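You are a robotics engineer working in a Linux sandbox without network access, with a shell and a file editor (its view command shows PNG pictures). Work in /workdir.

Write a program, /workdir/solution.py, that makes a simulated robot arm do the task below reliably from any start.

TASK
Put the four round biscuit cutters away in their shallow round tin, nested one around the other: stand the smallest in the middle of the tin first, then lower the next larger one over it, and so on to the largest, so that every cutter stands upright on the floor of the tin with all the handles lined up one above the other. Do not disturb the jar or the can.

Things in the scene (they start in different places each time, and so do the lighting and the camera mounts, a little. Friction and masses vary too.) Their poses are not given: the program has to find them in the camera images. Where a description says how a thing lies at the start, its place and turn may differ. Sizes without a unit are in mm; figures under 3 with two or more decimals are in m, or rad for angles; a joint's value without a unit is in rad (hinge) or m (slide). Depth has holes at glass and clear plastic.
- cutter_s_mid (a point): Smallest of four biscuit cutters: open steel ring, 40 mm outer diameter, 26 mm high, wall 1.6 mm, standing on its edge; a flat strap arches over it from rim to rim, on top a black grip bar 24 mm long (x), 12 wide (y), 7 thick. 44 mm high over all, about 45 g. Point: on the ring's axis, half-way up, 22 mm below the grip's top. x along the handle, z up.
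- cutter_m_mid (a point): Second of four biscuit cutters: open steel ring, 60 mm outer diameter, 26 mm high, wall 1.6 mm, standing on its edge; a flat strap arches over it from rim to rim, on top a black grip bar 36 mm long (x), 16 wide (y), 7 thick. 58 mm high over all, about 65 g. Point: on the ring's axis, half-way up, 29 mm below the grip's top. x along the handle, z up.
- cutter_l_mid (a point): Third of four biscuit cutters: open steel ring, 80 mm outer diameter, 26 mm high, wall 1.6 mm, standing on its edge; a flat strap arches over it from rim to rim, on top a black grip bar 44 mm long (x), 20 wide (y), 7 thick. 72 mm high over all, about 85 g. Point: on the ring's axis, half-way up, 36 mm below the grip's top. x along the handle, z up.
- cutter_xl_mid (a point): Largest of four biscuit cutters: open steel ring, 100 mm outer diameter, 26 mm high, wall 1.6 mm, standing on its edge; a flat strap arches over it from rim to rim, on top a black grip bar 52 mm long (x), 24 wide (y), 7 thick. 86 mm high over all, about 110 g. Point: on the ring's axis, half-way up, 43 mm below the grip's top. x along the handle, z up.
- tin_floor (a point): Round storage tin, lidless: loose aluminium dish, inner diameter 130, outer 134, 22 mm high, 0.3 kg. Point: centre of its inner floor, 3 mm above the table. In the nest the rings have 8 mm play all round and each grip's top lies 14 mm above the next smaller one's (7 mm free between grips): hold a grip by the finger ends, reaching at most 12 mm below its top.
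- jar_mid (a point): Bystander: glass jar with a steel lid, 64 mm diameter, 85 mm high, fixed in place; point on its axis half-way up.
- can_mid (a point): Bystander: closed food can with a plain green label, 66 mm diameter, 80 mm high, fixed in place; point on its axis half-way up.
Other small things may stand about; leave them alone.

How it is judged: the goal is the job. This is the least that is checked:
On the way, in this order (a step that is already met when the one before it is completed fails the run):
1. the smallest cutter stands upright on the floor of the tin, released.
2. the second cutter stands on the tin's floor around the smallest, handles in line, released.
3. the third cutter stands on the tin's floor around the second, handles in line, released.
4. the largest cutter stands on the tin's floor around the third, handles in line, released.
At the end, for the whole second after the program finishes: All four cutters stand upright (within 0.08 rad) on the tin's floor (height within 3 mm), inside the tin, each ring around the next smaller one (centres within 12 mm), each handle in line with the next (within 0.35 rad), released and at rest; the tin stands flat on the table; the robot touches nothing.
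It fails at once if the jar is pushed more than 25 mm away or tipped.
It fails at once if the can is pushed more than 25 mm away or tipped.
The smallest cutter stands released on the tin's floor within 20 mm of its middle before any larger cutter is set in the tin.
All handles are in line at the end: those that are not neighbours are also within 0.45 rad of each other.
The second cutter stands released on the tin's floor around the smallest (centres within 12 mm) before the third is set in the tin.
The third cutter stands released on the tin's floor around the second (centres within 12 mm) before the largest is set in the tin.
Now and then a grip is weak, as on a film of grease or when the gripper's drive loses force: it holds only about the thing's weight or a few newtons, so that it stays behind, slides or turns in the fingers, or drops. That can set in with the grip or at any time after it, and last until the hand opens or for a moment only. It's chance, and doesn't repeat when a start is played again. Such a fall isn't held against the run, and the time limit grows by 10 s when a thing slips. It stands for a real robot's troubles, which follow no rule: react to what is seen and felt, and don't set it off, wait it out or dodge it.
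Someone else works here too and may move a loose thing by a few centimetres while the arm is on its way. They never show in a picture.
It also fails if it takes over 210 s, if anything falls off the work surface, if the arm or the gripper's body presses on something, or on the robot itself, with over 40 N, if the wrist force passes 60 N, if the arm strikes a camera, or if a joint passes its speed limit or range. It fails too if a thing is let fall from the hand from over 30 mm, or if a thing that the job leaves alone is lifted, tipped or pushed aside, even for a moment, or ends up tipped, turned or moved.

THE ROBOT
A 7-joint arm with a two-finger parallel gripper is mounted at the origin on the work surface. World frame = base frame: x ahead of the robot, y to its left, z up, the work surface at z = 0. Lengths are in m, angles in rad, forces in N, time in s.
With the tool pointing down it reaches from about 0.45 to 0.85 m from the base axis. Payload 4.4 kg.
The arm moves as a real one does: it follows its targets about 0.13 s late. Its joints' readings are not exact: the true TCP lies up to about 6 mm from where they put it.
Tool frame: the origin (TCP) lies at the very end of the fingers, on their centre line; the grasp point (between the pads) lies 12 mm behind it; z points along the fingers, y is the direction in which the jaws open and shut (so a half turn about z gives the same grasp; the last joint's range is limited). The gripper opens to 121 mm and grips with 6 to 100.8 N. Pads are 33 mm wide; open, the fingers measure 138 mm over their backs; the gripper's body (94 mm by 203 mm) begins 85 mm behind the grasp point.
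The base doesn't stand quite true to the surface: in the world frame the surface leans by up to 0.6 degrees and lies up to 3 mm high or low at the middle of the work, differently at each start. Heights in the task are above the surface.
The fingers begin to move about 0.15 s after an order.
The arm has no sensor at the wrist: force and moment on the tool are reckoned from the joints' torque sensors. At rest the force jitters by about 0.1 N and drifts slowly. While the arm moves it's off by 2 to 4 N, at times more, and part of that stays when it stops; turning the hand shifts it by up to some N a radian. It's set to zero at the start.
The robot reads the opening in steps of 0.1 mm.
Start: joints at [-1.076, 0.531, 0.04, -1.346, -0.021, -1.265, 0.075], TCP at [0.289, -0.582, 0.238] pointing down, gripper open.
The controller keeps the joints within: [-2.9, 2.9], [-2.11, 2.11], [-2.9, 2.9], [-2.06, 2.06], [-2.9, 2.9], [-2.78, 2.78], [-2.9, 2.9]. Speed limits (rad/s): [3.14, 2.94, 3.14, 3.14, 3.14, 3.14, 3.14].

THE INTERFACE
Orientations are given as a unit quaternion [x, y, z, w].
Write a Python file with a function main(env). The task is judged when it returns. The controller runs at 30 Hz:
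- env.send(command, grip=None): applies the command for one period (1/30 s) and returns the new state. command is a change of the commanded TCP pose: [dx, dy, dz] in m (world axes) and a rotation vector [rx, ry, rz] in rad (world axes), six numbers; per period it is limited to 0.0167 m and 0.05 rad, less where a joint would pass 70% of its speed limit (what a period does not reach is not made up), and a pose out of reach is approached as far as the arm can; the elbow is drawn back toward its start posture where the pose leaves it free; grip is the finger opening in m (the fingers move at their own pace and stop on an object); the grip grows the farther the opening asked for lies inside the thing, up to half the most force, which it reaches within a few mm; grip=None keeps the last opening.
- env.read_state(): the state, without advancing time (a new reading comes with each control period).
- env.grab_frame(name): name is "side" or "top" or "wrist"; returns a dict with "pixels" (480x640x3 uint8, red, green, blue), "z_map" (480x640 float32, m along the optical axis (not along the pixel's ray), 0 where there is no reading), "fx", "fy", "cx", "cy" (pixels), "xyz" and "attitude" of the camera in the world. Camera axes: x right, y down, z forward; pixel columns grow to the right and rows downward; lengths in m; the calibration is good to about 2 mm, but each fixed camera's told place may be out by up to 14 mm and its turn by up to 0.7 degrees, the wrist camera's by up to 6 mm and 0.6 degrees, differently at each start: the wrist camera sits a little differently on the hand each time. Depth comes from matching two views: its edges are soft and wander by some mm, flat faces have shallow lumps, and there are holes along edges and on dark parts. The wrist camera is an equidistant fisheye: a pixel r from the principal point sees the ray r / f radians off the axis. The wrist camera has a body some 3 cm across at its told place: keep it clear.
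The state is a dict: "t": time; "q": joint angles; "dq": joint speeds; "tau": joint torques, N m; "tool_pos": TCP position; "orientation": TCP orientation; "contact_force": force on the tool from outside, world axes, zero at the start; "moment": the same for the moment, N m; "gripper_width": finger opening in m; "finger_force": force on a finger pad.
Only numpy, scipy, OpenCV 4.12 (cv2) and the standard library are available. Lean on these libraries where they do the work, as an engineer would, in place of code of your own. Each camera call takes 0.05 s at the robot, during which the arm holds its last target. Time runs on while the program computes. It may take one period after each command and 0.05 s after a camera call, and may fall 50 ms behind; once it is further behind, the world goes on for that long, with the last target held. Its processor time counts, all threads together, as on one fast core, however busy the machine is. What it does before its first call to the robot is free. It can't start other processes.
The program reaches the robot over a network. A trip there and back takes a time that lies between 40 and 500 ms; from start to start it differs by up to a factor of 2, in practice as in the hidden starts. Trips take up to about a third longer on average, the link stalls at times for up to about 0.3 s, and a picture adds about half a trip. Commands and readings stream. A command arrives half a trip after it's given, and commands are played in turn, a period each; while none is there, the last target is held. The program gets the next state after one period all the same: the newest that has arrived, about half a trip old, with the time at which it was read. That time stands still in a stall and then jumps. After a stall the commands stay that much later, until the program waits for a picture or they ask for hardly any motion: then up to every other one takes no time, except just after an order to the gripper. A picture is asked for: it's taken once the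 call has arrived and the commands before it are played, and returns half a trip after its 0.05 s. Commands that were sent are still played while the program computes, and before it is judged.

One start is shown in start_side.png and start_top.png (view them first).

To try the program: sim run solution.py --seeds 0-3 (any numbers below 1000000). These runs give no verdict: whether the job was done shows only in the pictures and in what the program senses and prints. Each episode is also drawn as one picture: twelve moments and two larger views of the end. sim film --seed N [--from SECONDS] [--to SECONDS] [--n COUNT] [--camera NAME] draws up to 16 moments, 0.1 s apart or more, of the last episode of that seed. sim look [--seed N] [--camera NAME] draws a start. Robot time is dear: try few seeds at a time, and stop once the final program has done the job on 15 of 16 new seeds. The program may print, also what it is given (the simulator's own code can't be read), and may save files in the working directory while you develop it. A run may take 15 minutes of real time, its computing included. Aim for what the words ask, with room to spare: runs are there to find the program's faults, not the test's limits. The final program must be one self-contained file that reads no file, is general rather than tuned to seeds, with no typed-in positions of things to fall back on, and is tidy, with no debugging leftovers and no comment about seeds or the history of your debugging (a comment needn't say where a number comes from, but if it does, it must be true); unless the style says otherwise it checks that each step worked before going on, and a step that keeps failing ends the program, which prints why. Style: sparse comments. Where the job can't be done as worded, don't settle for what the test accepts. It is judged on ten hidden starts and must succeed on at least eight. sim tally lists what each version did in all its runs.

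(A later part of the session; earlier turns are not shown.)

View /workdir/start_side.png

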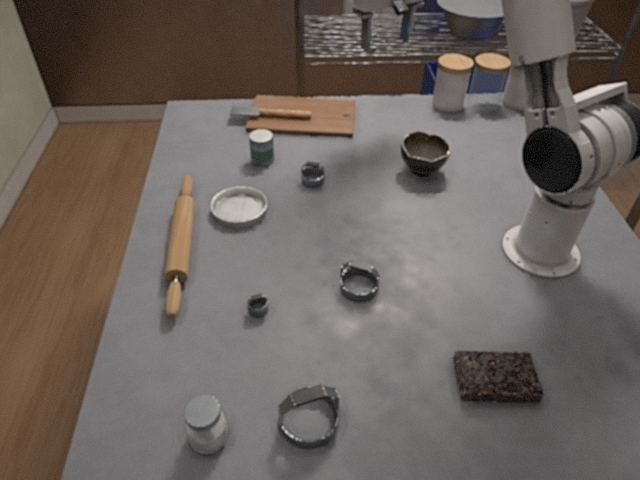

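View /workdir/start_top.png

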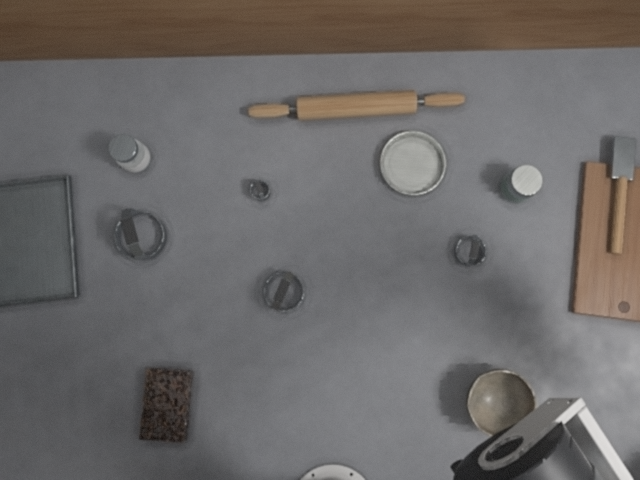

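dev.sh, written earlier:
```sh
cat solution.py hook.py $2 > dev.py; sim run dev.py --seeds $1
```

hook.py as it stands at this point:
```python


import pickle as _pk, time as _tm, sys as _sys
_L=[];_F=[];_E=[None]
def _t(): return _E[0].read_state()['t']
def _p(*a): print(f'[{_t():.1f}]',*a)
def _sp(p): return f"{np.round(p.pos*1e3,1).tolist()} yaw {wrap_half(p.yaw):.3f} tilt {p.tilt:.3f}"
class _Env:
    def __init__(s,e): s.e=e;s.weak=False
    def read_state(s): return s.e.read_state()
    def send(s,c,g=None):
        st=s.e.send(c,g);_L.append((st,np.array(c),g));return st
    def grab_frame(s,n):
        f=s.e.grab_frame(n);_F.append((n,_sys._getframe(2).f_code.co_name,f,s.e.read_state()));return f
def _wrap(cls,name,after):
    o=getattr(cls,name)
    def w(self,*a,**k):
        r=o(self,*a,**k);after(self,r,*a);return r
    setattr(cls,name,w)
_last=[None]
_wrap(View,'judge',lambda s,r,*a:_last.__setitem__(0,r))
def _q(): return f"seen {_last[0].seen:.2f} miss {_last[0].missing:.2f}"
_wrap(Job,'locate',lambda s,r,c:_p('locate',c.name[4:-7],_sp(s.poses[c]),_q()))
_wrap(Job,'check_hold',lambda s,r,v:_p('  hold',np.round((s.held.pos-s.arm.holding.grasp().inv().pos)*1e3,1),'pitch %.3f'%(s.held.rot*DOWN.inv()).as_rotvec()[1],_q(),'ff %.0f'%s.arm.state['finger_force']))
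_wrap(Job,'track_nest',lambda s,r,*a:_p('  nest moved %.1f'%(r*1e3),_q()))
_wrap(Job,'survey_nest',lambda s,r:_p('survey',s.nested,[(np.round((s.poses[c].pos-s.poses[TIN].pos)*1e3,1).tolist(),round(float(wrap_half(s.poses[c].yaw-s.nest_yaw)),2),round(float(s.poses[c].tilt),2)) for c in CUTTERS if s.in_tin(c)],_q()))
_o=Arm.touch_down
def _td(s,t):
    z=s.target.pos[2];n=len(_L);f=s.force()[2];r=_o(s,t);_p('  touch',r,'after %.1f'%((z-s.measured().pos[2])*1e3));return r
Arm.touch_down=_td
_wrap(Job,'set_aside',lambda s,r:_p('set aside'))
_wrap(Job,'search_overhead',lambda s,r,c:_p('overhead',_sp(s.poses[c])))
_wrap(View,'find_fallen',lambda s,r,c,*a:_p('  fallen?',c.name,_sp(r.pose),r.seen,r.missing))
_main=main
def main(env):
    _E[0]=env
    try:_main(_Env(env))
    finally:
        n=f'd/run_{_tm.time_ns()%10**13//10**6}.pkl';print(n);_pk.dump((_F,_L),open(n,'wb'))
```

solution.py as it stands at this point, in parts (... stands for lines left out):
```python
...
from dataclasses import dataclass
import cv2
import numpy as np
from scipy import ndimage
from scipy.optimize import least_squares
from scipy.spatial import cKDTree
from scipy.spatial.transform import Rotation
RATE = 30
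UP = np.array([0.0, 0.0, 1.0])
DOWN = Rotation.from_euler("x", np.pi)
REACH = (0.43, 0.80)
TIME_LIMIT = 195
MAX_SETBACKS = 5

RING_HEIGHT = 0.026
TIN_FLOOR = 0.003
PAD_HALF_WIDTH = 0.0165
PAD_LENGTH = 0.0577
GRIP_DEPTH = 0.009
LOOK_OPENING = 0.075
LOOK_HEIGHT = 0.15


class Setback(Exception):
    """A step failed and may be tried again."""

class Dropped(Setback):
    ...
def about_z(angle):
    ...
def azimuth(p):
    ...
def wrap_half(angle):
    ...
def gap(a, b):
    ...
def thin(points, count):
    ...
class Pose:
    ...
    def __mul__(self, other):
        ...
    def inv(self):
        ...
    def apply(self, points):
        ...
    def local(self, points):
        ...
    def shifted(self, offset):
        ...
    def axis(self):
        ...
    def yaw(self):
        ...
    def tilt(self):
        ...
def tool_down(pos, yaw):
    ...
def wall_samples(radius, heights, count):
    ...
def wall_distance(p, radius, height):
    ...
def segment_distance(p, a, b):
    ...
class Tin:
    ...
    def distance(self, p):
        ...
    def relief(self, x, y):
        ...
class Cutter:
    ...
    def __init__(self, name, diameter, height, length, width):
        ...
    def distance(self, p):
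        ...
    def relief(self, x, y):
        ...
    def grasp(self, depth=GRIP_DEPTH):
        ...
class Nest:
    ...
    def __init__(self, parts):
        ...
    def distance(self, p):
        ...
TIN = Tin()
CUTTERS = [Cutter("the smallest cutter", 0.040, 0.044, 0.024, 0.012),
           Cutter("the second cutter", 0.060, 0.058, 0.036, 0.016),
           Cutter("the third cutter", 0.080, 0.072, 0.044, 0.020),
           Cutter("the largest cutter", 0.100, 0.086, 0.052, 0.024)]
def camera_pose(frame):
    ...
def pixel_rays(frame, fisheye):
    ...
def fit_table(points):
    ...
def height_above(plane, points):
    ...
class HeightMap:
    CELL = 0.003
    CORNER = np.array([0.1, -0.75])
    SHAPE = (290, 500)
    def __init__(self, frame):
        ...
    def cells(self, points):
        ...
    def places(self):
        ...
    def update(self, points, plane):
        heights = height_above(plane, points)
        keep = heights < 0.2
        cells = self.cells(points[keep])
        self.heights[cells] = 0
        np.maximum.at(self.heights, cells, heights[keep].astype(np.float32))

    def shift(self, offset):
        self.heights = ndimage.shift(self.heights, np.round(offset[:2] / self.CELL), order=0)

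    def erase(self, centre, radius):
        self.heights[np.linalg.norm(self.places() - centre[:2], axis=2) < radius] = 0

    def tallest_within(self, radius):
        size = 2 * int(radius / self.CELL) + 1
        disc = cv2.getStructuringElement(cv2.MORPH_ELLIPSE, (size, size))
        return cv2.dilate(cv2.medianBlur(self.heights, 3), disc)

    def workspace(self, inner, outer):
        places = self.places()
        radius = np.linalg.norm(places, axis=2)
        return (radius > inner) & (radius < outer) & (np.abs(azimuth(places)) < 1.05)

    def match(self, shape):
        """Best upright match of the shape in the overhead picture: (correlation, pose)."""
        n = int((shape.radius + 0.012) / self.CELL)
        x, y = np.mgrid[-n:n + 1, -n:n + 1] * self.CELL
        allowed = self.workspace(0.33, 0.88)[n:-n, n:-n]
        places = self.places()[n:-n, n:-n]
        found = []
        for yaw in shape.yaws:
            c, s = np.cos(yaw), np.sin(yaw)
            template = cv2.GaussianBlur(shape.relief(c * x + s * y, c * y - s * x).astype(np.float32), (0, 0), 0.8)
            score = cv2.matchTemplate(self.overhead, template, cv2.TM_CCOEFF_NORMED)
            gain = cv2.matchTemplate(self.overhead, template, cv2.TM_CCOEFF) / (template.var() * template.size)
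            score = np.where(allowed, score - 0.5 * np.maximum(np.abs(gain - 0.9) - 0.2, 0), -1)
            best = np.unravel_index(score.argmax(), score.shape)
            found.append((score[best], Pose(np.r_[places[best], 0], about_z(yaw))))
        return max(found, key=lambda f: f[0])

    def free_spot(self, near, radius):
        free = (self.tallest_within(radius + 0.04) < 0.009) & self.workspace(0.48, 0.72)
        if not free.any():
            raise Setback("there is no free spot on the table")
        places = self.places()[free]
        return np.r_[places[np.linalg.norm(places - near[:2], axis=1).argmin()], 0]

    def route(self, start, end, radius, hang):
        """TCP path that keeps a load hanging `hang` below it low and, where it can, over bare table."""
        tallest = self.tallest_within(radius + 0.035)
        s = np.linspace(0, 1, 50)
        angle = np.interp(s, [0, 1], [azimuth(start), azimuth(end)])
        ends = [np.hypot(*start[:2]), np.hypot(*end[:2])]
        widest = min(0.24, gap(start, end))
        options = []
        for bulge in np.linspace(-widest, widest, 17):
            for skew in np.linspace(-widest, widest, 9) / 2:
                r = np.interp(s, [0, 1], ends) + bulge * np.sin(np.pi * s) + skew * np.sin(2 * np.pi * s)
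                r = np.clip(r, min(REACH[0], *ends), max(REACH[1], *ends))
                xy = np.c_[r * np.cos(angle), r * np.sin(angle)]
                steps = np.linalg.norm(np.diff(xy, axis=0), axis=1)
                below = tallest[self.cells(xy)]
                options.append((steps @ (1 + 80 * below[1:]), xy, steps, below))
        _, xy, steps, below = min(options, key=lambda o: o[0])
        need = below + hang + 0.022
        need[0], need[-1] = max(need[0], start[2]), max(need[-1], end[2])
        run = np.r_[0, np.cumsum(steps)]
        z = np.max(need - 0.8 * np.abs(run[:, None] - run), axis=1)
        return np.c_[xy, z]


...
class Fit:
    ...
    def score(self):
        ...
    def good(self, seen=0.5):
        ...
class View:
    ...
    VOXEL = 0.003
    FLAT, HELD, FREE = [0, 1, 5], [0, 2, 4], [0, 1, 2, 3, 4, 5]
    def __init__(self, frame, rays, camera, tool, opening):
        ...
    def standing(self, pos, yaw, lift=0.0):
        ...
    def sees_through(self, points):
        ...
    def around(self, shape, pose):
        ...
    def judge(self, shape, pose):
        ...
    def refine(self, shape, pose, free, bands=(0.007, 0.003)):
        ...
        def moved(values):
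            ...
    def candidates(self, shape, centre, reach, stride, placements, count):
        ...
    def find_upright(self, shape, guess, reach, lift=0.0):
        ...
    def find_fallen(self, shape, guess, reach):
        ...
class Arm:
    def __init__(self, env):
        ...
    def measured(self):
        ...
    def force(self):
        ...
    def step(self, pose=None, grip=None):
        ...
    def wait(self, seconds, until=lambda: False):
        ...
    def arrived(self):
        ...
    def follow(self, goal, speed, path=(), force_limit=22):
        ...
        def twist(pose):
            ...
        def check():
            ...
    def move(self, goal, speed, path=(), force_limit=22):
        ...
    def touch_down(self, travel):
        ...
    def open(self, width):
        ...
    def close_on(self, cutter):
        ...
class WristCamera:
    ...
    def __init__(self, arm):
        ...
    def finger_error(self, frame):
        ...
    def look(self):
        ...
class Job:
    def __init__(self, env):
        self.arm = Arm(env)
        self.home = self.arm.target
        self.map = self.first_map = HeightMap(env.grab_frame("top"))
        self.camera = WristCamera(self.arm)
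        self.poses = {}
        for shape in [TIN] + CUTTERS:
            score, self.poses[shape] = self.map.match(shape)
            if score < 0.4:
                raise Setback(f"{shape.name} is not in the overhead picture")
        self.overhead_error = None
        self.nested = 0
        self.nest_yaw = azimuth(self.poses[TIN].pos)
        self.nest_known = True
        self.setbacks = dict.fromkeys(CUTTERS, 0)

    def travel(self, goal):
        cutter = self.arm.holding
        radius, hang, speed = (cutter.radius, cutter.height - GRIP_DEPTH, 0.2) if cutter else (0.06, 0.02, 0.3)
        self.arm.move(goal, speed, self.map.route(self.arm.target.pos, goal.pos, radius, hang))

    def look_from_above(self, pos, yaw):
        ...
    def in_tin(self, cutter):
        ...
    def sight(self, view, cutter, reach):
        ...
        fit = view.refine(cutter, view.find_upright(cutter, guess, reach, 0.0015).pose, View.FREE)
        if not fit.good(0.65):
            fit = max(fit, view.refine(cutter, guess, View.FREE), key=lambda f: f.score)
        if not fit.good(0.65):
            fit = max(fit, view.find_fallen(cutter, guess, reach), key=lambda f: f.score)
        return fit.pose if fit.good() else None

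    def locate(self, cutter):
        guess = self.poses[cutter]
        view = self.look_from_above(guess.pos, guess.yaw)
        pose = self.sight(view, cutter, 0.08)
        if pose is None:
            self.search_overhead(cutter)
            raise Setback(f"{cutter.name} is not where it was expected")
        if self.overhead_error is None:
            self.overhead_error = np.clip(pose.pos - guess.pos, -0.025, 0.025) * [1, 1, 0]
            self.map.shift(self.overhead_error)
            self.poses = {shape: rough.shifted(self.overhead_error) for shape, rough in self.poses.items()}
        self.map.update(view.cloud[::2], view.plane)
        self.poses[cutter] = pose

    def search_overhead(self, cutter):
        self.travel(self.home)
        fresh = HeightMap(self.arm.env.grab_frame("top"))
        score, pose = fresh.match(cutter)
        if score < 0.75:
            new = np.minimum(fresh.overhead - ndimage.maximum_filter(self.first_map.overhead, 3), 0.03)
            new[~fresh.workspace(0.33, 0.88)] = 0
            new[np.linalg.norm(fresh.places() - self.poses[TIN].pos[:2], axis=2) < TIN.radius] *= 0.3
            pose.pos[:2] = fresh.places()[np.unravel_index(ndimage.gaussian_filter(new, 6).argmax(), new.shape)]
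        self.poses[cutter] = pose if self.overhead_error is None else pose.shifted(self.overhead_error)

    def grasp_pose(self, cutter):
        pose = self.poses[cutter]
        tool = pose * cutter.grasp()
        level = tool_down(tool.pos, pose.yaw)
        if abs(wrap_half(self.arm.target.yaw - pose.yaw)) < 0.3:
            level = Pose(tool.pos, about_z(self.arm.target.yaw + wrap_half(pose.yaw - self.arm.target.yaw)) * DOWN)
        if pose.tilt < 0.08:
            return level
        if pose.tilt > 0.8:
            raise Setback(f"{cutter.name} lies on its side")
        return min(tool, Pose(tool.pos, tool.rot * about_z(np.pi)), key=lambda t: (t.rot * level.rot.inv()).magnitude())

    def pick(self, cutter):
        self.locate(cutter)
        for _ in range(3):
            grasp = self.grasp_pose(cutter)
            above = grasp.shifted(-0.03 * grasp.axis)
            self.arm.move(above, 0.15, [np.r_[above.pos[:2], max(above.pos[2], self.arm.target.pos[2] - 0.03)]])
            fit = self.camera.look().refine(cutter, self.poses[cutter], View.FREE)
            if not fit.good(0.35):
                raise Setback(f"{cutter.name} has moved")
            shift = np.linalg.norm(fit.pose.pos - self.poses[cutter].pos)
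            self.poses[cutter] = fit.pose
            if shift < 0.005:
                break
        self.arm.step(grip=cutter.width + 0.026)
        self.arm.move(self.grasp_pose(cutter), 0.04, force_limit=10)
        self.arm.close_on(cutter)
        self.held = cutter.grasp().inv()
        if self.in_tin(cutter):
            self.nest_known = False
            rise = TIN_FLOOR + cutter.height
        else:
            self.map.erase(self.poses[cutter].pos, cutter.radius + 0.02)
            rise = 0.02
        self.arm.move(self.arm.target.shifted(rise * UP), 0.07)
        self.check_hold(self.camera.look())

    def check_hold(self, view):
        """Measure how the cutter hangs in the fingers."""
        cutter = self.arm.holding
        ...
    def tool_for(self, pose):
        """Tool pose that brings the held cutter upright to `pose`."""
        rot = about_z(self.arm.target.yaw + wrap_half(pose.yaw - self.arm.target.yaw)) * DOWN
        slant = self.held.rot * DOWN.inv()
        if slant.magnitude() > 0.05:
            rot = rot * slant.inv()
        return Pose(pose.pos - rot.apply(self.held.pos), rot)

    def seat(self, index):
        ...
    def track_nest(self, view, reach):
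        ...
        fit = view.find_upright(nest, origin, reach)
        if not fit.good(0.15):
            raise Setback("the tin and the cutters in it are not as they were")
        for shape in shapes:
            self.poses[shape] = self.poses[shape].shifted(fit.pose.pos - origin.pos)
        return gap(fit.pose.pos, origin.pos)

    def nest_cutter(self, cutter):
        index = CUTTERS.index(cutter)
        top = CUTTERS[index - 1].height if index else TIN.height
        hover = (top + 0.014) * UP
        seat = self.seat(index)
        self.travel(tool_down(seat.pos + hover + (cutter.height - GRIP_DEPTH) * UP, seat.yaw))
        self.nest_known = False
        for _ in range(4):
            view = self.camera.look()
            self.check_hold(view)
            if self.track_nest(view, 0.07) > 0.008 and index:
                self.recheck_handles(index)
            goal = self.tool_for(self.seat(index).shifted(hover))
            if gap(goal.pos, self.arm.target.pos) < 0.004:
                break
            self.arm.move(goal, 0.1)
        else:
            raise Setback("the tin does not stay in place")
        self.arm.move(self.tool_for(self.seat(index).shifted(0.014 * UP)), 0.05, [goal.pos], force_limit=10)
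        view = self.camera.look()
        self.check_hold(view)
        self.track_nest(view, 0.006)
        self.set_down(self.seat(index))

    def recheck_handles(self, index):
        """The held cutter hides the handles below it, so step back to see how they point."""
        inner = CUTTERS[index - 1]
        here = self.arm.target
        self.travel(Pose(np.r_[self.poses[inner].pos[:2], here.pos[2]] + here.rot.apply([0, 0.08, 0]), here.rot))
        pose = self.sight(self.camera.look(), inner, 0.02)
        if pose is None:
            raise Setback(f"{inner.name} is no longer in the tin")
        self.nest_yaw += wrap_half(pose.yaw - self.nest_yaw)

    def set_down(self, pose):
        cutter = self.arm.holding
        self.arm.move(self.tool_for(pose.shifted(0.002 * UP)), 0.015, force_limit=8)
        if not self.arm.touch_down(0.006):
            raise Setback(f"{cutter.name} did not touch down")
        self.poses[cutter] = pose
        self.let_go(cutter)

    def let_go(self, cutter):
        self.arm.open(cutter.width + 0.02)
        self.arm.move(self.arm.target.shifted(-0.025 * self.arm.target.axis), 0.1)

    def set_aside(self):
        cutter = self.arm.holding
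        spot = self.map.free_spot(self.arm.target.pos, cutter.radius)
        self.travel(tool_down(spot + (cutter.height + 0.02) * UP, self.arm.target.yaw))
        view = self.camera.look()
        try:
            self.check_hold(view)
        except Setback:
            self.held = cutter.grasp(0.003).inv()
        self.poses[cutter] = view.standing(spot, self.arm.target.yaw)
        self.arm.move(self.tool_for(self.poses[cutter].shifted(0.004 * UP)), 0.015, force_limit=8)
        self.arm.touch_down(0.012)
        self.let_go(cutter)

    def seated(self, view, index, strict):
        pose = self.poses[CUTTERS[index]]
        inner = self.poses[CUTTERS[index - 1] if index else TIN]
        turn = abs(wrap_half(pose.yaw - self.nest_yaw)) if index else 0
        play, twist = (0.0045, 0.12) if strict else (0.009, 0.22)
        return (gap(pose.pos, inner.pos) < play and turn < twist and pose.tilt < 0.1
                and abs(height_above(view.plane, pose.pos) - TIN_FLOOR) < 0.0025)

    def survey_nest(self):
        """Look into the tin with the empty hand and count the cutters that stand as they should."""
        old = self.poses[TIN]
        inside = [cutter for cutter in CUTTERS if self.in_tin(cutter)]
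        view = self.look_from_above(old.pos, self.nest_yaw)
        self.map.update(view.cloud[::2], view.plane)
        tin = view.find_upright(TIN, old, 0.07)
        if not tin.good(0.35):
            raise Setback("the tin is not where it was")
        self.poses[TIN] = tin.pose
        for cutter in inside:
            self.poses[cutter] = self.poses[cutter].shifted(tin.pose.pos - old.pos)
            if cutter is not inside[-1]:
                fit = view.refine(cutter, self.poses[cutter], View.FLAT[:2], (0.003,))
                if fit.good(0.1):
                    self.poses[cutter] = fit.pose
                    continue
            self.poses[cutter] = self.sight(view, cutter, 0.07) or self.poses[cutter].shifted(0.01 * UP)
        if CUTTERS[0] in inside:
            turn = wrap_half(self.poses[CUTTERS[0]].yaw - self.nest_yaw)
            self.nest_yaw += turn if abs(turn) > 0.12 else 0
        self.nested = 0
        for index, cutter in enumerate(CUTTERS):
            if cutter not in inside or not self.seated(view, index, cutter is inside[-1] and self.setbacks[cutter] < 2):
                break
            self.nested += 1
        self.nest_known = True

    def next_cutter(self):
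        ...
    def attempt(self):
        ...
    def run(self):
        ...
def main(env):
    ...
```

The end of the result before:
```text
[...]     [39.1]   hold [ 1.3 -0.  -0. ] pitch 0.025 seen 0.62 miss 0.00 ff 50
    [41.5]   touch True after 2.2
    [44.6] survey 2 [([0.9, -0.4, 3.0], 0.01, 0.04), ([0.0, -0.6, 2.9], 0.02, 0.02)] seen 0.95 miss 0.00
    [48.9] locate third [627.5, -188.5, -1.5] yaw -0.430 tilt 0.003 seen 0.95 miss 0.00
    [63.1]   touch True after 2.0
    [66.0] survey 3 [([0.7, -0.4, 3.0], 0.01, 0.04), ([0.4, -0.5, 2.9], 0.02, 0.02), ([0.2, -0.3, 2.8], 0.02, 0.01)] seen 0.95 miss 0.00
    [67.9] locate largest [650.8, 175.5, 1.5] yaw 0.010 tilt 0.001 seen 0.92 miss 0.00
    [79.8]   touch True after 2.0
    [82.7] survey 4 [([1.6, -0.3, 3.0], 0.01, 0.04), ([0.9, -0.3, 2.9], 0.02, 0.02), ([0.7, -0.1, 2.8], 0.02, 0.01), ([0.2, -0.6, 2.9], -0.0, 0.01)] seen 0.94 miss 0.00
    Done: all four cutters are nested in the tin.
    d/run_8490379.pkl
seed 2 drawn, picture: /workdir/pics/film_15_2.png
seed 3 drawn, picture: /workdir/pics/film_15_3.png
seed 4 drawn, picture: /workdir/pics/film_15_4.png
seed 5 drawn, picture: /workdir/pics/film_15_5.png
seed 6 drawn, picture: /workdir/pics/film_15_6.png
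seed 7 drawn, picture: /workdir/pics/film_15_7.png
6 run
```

```bash
cd /workdir; ls -la d/run*; cat > t7.py <<'E'
import pickle,glob,sys,numpy as np
for p in sys.argv[1:]:
    try:F,L=pickle.load(open(p,'rb'))
    except Exception: continue
    print(p)
    hold=False;prev=None
    for s,c,g in L:
        if g is not None: hold=g<.0205 ;t0=s['t'];
        if hold and s['t']>t0+1.0 and s['finger_force']<48:
            print('  ',round(s['t'],2),round(s['finger_force'],1),round(s['gripper_width']*1e3,1),np.round(s['tool_pos'],3))
E
python3 t7.py d/run*
```

View /workdir/pics/film_15_5.png

```text
-rw-r--r-- 1 agent agent 61603750 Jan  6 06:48 d/run_8113722.pkl
-rw-r--r-- 1 agent agent 61597610 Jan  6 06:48 d/run_8123740.pkl
-rw-r--r-- 1 agent agent 59410789 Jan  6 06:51 d/run_8312291.pkl
-rw-r--r-- 1 agent agent 61551560 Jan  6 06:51 d/run_8315437.pkl
-rw-r--r-- 1 agent agent 61841404 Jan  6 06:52 d/run_8332928.pkl
-rw-r--r-- 1 agent agent 67108864 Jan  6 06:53 d/run_8424655.pkl
-rw-r--r-- 1 agent agent 61560770 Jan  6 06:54 d/run_8490379.pkl
-rw-r--r-- 1 agent agent 61740690 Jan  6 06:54 d/run_8493985.pkl
d/run_8113722.pkl
d/run_8123740.pkl
   57.94 15.9 19.9 [0.578 0.121 0.087]
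   57.98 9.2 19.9 [0.581 0.115 0.087]
   58.01 8.1 19.9 [0.584 0.109 0.087]
d/run_8312291.pkl
d/run_8315437.pkl
   51.73 7.5 20.0 [0.619 0.234 0.061]
   51.77 7.5 20.0 [0.619 0.234 0.061]
   51.8 7.5 20.0 [0.619 0.234 0.061]
   51.83 7.5 20.0 [0.619 0.234 0.062]
   51.87 7.5 19.9 [0.618 0.234 0.063]
   74.88 28.2 23.8 [0.442 0.029 0.132]
   74.91 11.8 23.9 [0.442 0.029 0.13 ]
   74.94 9.3 23.9 [0.442 0.029 0.129]
d/run_8332928.pkl
d/run_8490379.pkl
d/run_8493985.pkl
```

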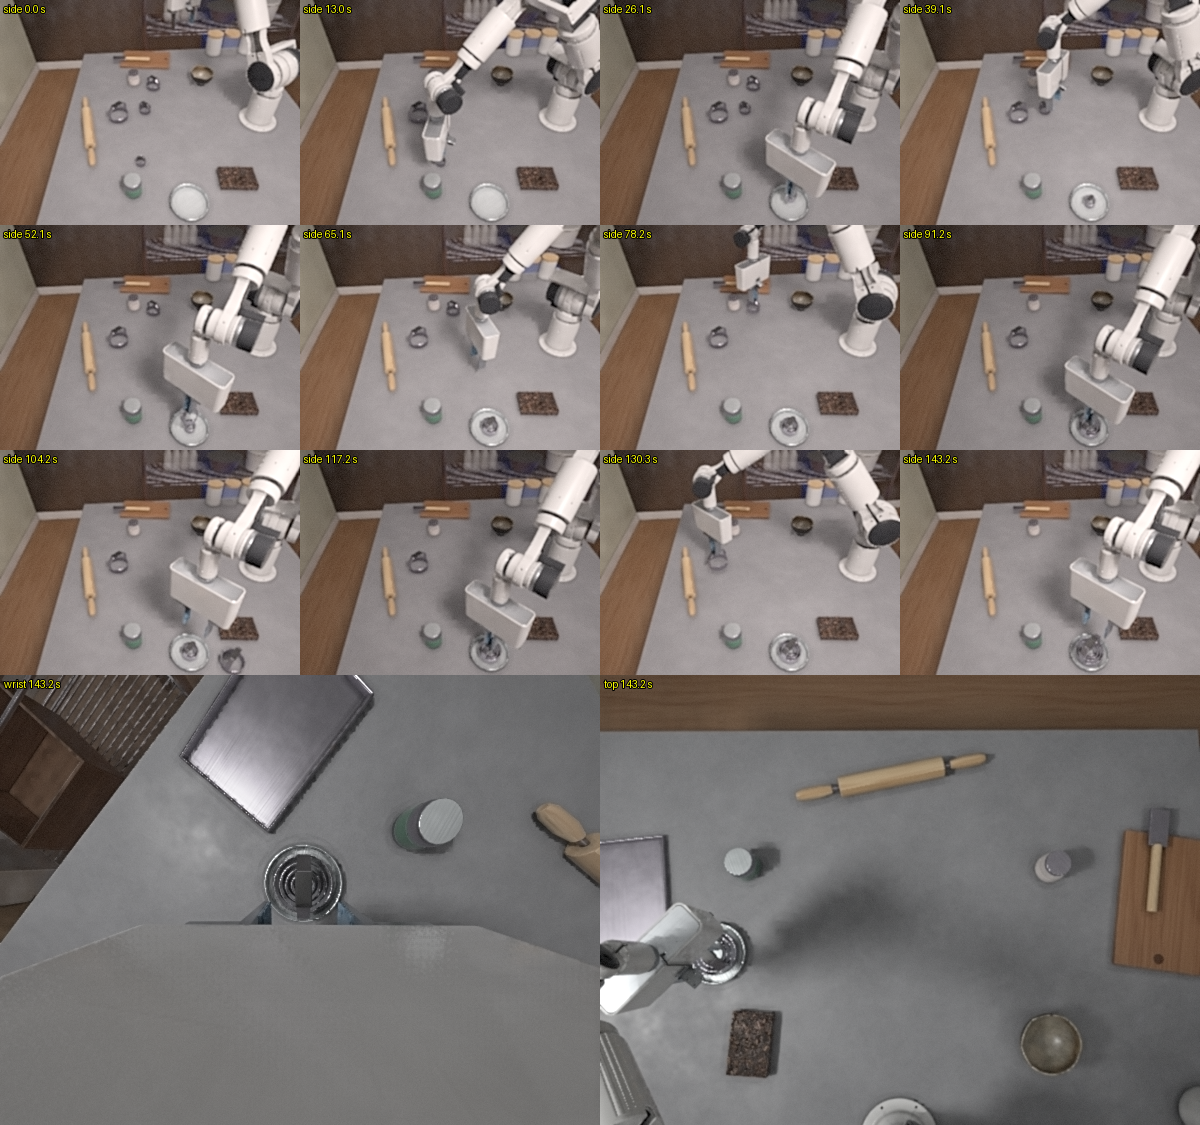

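```bash
cd /workdir; rm d/run_83* d/run_84*; python3 - <<'E'
s=open('solution.py').read()
def rep(a,b):
    global s
    assert s.count(a)==1,a
    s=s.replace(a,b)
def between(a,b,new):
    global s
    i=s.index(a);j=s.index(b,i);s=s[:i]+new+s[j:]
between("    def shift(self, offset):","    def erase",'''    def align(self, points, plane):
        """Shift the map onto points from the wrist camera; returns the shift."""
        raised = thin(points[height_above(plane, points) > 0.015], 2000)
        heights = height_above(plane, raised)
        steps = np.mgrid[-10:11, -10:11, 0:1].reshape(3, -1).T
        misfit = [np.abs(self.overhead[self.cells(raised - step * self.CELL)] - heights).sum() for step in steps]
        best = steps[np.argmin(misfit)]
        self.heights = ndimage.shift(self.heights, best[:2], order=0)
        return best * self.CELL

''')
rep("def workspace(self, inner, outer):","def workspace(self, inner=0.33, outer=0.88, sweep=1.05):")
rep("(np.abs(azimuth(places)) < 1.05)","(np.abs(azimuth(places)) < sweep)")
s=s.replace("workspace(0.33, 0.88)","workspace()").replace("workspace(0.48, 0.72)","workspace(0.48, 0.72, 0.7)")
rep('''    def route(self, start, end, radius, hang):
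        """TCP path that keeps a load hanging `hang` below it low and, where it can, over bare table."""''',
'''    def route(self, start, end, radius, hang, loaded):
        """TCP path that clears everything by `hang` and a margin; a load goes round things where it can."""''')
rep("widest = min(0.24, gap(start, end))","widest = min(0.24, gap(start, end)) if loaded else 0")
rep('''        radius, hang, speed = (cutter.radius, cutter.height - GRIP_DEPTH, 0.2) if cutter else (0.06, 0.02, 0.3)
        self.arm.move(goal, speed, self.map.route(self.arm.target.pos, goal.pos, radius, hang))''',
'''        radius, hang, speed = (cutter.radius, self.held.pos[2], 0.2) if cutter else (0.06, 0.02, 0.3)
        self.arm.move(goal, speed, self.map.route(self.arm.target.pos, goal.pos, radius, hang, bool(cutter)))''')
between("    def locate(self, cutter):","    def search_overhead",'''    def locate(self, cutter):
        view = self.look_from_above(self.poses[cutter].pos, self.poses[cutter].yaw)
        if self.overhead_error is None:
            self.overhead_error = self.map.align(view.points, view.plane)
            self.poses = {shape: rough.shifted(self.overhead_error) for shape, rough in self.poses.items()}
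        self.map.update(view.cloud[::2], view.plane)
        pose = self.sight(view, cutter, 0.08)
        if pose is None:
            self.search_overhead(cutter)
            raise Setback(f"{cutter.name} is not where it was expected")
        self.poses[cutter] = pose

''')
rep("pose if self.overhead_error is None else pose.shifted(self.overhead_error)","pose.shifted(self.overhead_error)")
rep("if pose.tilt < 0.08:","if pose.tilt < UPRIGHT:")
rep("pose.tilt < 0.1\n","pose.tilt < UPRIGHT\n")
rep("LOOK_OPENING =","UPRIGHT = 0.1\nLOOK_OPENING =")
rep("cutter.radius + 0.02)\n            rise","cutter.radius + 0.01)\n            rise")
rep('''        self.check_hold(self.camera.look())

''','''        self.check_hold(self.camera.look())
        if self.held.pos[2] > cutter.height - 0.003:
            raise Setback(f"{cutter.name} has slid to the very ends of the fingers")

''')
between("    def nest_cutter(self","    def let_go",'''    def nest_cutter(self, cutter):
        index = CUTTERS.index(cutter)
        hover = ((CUTTERS[index - 1] if index else TIN).height + 0.014) * UP
        for _ in range(5):
            if index and not self.nest_known:
                self.inspect_from_beside(cutter)
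            seat = self.seat(index)
            self.travel(self.tool_for(seat.shifted(hover)))
            view = self.camera.look()
            self.check_hold(view)
            moved = self.track_nest(view, 0.07)
            self.nest_known = moved < 0.008
            if moved < 0.005:
                break
        else:
            raise Setback("the tin does not stay in place")
        self.nest_known = False
        low = self.tool_for(self.seat(index).shifted(0.014 * UP))
        self.arm.move(low, 0.05, [self.tool_for(self.seat(index).shifted(hover)).pos], force_limit=10)
        view = self.camera.look()
        self.check_hold(view)
        self.track_nest(view, 0.006)
        self.set_down(self.seat(index), TIN_FLOOR)

    def inspect_from_beside(self, cutter):
        """The held cutter hides the handles below it, so look at them from one side."""
        tin = self.poses[TIN]
        spots = [tin.pos + about_z(self.nest_yaw).apply([0, side * (0.085 + cutter.radius), 0]) for side in (-1, 1)]
        tallest = self.map.tallest_within(cutter.radius + 0.01)
        spot = min(spots, key=lambda p: tallest[self.map.cells(p)] + 0.1 * gap(p, self.arm.target.pos))
        self.travel(tool_down(np.r_[spot[:2], LOOK_HEIGHT], self.nest_yaw))
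        self.assess_nest(self.camera.look())
        if CUTTERS[self.nested] is not cutter:
            raise Setback(f"{CUTTERS[self.nested].name} has been knocked out of place")

    def set_down(self, pose, floor):
        """Lower until contact is felt or, as a weak grip passes on no force, seen."""
        cutter = self.arm.holding
        self.poses[cutter] = pose
        for _ in range(3):
            self.arm.move(self.tool_for(pose.shifted(0.002 * UP)), 0.015, force_limit=8)
            if self.arm.touch_down(0.004):
                return self.let_go(cutter)
            view = self.camera.look()
            self.check_hold(view)
            if height_above(view.plane, view.tool.apply(self.held.pos)) < floor + 0.002:
                return self.let_go(cutter)
            pose = view.standing(pose.pos, pose.yaw, floor)
        raise Setback(f"{cutter.name} does not touch down")

''')
between("    def set_aside(self","    def seated",'''    def set_aside(self):
        cutter = self.arm.holding
        spot = self.map.free_spot(self.arm.target.pos, cutter.radius)
        self.travel(tool_down(spot + (cutter.height + 0.02) * UP, self.arm.target.yaw))
        view = self.camera.look()
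        self.check_hold(view)
        self.set_down(view.standing(spot, self.arm.target.yaw), 0)
        self.map.mark(spot, cutter.radius, cutter.height)

''')
rep('''    def erase(self, centre, radius):
        self.heights[np.linalg.norm(self.places() - centre[:2], axis=2) < radius] = 0''','''    def mark(self, centre, radius, height):
        self.heights[np.linalg.norm(self.places() - centre[:2], axis=2) < radius] = height''')
rep("self.map.erase(self.poses[cutter].pos, cutter.radius + 0.01)","self.map.mark(self.poses[cutter].pos, cutter.radius + 0.01, 0)")
between("    def survey_nest(self","        if CUTTERS[0] in inside:",'''    def survey_nest(self):
        view = self.look_from_above(self.poses[TIN].pos, self.nest_yaw)
        self.map.update(view.cloud[::2], view.plane)
        self.assess_nest(view)

    def assess_nest(self, view):
        """Measure the tin and what is in it, and count the cutters that stand as they should."""
        old = self.poses[TIN]
        inside = [cutter for cutter in CUTTERS if self.in_tin(cutter) and cutter is not self.arm.holding]
        tin = view.find_upright(TIN, old, 0.11)
        if not tin.good(0.3):
            raise Setback("the tin is not where it was")
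        self.poses[TIN] = tin.pose
        for cutter in inside:
            self.poses[cutter] = self.poses[cutter].shifted(tin.pose.pos - old.pos)
            if cutter is not inside[-1]:
                fit = view.refine(cutter, self.poses[cutter], View.FLAT[:2], (0.003,))
                if fit.good(0.1):
                    self.poses[cutter] = fit.pose
                    continue
            self.poses[cutter] = self.sight(view, cutter, 0.07) or self.poses[cutter].shifted(0.01 * UP)
''')
rep('''            if cutter not in inside or not self.seated(view, index, cutter is inside[-1] and self.setbacks[cutter] < 2):
''','''            if cutter not in inside or not self.seated(view, index, cutter is inside[-1] and self.setbacks[cutter] < 3):
''')
rep('''        rot = about_z(self.arm.target.yaw + wrap_half(pose.yaw - self.arm.target.yaw)) * DOWN
        slant''','''        rot = tool_down(pose.pos, pose.yaw).rot
        slant''')
rep('''        self.overhead_error = None
''','''        self.overhead_error = None
        self.held = None
''')
open('solution.py','w').write(s)
h=open('hook.py').read()
h=h.replace("_F.append((n,_sys._getframe(2).f_code.co_name,f,s.e.read_state()))","_F.append((n,_sys._getframe(2).f_code.co_name,dict(f,pixels=cv2.imencode('.jpg',f['pixels'][...,::-1])[1],z_map=(np.minimum(f['z_map'],6)*1e4).astype(np.uint16)),s.e.read_state()))")
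h=h.replace("'survey_nest',lambda s,r:","'assess_nest',lambda s,r,v:").replace("_pk.dump((_F,_L)","_pk.dump((_F[-85:],_L)")
open('hook.py','w').write(h)
open('drop.py','w').write('''
_J=[None];_done=set();_rng=np.random.default_rng(_tm.time_ns()%1000003);_cnt=[0,0]
_oi=Job.travel
def _tr(s,g):
    _J[0]=s;return _oi(s,g)
Job.travel=_tr
_os=_Env.send;_D={c:_rng.uniform(*DROP_RANGE) for c in CUTTERS}
def _send(s,c,g=None):
    j=_J[0]
    if _cnt[0]>0:
        _cnt[0]-=1
        if _cnt[0]==0 and g is None and j.arm.holding:g=_cnt[1]-.006
    elif j and j.arm.holding and j.arm.holding not in _done and gap(j.arm.target.pos,j.poses[TIN].pos)<_D[j.arm.holding]+.02 and np.linalg.norm(c[:2])>.002:
        k=j.arm.holding;_done.add(k);_cnt[:]=6,k.width;g=k.width+.002;_p('DROP',k.name,round(_D[k],3))
    return _os(s,c,g)
_Env.send=_send
''')
E
(echo "DROP_RANGE=(.02,.12)"; cat drop.py) > drop1.py
cat > f.sh <<'E'
grep -v -e 'nest moved 0' -e 'hold \[ *-*[01]\.[0-9]* *-*0\. *-*0\.[0-9]* *\] pitch -*0.0[0123]' -e 'touch True after [12]' o.txt
E
sh dev.sh 8-10 drop1.py > o.txt; sh f.sh
```

```text
seed 8: ran (41.24 s, 3.43 s of it while the program computed)
  peaks (forces smoothed over 0.04 s; joint_speed as a share of its limit): {'wrist_N': 2.4, 'joint_speed': 0.29}; upsets: ['cutter_s was moved 16 mm at 4.6 s']
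  printed:
    [8.9] locate smallest [594.7, 163.3, -2.7] yaw 0.586 tilt 0.022 seen 0.95 miss 0.00
    [15.6] DROP the smallest cutter 0.071
    16.3 s: the smallest cutter slipped out of the fingers
    [20.9]   fallen? the smallest cutter [547.2, 55.3, 28.8] yaw -0.945 tilt 2.253 0.5833333333333334 0.0
    [20.9] survey 0 [] seen 0.53 miss 0.09
    [26.5] locate smallest [546.8, 55.2, 30.3] yaw -0.874 tilt 2.258 seen 0.71 miss 0.00
    26.4 s: the smallest cutter lies on its side
    [30.6]   fallen? the smallest cutter [546.5, 55.3, 30.5] yaw -0.911 tilt 2.282 0.6666666666666666 0.0
    [30.6] locate smallest [546.5, 55.3, 30.5] yaw -0.911 tilt 2.282 seen 0.68 miss 0.16
    29.8 s: the smallest cutter lies on its side
    [33.7] locate smallest [546.7, 55.4, 30.2] yaw -0.831 tilt 2.257 seen 0.66 miss 0.00
    33.5 s: the smallest cutter lies on its side
    [36.8] locate smallest [546.5, 55.0, 30.4] yaw -0.888 tilt 2.258 seen 0.73 miss 0.00
    36.7 s: the smallest cutter lies on its side
    [39.8] locate smallest [546.7, 55.1, 30.5] yaw -0.890 tilt 2.266 seen 0.70 miss 0.00
    39.7 s: the smallest cutter lies on its side
    Stopped: the smallest cutter keeps failing: the smallest cutter lies on its side.
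    d/run_8693806.pkl
seed 9: ran (83.38 s, 7.87 s of it while the program computed)
  peaks (forces smoothed over 0.04 s; joint_speed as a share of its limit): {'wrist_N': 6.77, 'joint_speed': 0.32}; upsets: ['cutter_s was moved 22 mm at 2.3 s']
  printed:
    [6.7] locate smallest [500.6, -295.4, -1.2] yaw 0.462 tilt 0.026 seen 0.93 miss 0.00
    [14.2] DROP the smallest cutter 0.038
    14.8 s: the smallest cutter slipped out of the fingers
    [17.4] survey 0 [([-5.4, -22.8, 3.1], 0.0, 0.03)] seen 0.95 miss 0.00
    [18.7] locate smallest [674.8, 181.6, -1.1] yaw 0.187 tilt 0.035 seen 0.96 miss 0.00
    [25.1]   nest moved 1.1 seen 0.67 miss 0.00
    [31.5] survey 1 [([-0.1, 0.0, 3.0], 0.02, 0.05)] seen 0.96 miss 0.00
    [35.6] locate second [551.0, 119.9, -3.0] yaw 0.726 tilt 0.014 seen 0.94 miss 0.00
    [40.9] DROP the second cutter 0.063
    41.4 s: the second cutter slipped out of the fingers
    [47.5]   fallen? the second cutter [644.6, 187.5, 30.1] yaw 1.459 tilt 1.568 0.7708333333333334 0.0
    [47.5] survey 0 [([19.9, 20.7, 2.7], -0.02, 0.04), ([-35.6, -17.1, 34.2], 1.28, 1.57)] seen 0.61 miss 0.18
    [53.6]   fallen? the second cutter [643.5, 190.7, 29.8] yaw 0.983 tilt 1.574 0.5625 0.0
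    [53.6] locate second [643.5, 190.7, 29.8] yaw 0.983 tilt 1.574 seen 0.47 miss 0.18
    52.8 s: the second cutter lies on its side
    [57.5]   fallen? the second cutter [644.2, 190.1, 30.1] yaw -1.017 tilt 1.577 0.59375 0.0
    [57.5] locate second [644.1, 190.2, 30.1] yaw -1.379 tilt 1.576 seen 0.58 miss 0.16
    56.8 s: the second cutter lies on its side
    [63.5]   fallen? the second cutter [642.9, 190.5, 29.9] yaw -0.790 tilt 1.586 0.5833333333333334 0.0
    [63.5] locate second [642.9, 190.5, 29.9] yaw -0.790 tilt 1.586 seen 0.58 miss 0.00
    62.7 s: the second cutter lies on its side
    [72.6]   fallen? the second cutter [644.4, 188.3, 30.5] yaw 0.874 tilt 1.586 0.5729166666666666 0.0
    [72.6] locate second [644.3, 188.3, 30.4] yaw 1.078 tilt 1.587 seen 0.61 miss 0.12
    71.5 s: the second cutter lies on its side
    [82.0]   fallen? the second cutter [643.9, 190.2, 29.8] yaw 1.387 tilt 1.570 0.5833333333333334 0.0
    [82.0] locate second [643.9, 190.2, 29.8] yaw 1.554 tilt 1.571 seen 0.49 miss 0.34
    80.5 s: the second cutter lies on its side
    Stopped: the second cutter keeps failing: the second cutter lies on its side.
    d/run_8790414.pkl
seed 10: ran (51.68 s, 2.68 s of it while the program computed)
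  peaks (forces smoothed over 0.04 s; joint_speed as a share of its limit): {'wrist_N': 2.42, 'joint_speed': 0.69}
  printed:
    [9.7] locate smallest [359.6, 327.3, 2.6] yaw -0.536 tilt 0.020 seen 0.96 miss 0.00
    [17.4] DROP the smallest cutter 0.064
    18.1 s: the smallest cutter slipped out of the fingers
    [21.9]   fallen? the smallest cutter [411.6, -102.1, 35.9] yaw -0.300 tilt 2.249 0.8229166666666666 0.0
    [21.9] survey 0 [([2.3, 2.9, 34.9], -0.06, 2.25)] seen 0.48 miss 0.50
    [23.4] locate smallest [411.8, -102.1, 35.6] yaw -0.295 tilt 2.240 seen 0.78 miss 0.00
    23.3 s: the smallest cutter lies on its side
    [26.6] locate smallest [411.9, -102.0, 35.8] yaw -0.274 tilt 2.238 seen 0.80 miss 0.00
    26.5 s: the smallest cutter lies on its side
    [29.9] locate smallest [411.0, -121.2, 4.9] yaw -0.429 tilt 0.321 seen 0.78 miss 0.09
    34.4 s: the arm does not reach its goal
    [41.8]   fallen? the smallest cutter [412.3, -100.6, 37.8] yaw -0.308 tilt 2.231 0.8020833333333334 0.0
    [41.8] locate smallest [412.3, -100.6, 37.8] yaw -0.308 tilt 2.231 seen 0.48 miss 0.50
    40.8 s: the smallest cutter lies on its side
    [48.1] locate smallest [409.4, -121.2, 5.2] yaw -0.303 tilt 0.269 seen 0.80 miss 0.09
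    50.1 s: the smallest cutter has moved
    Stopped: the smallest cutter keeps failing: the smallest cutter has moved.
    d/run_8715283.pkl
seed 8 drawn, picture: /workdir/pics/film_18_8.png
seed 9 drawn, picture: /workdir/pics/film_18_9.png
seed 10 drawn, picture: /workdir/pics/film_18_10.png
3 run
```

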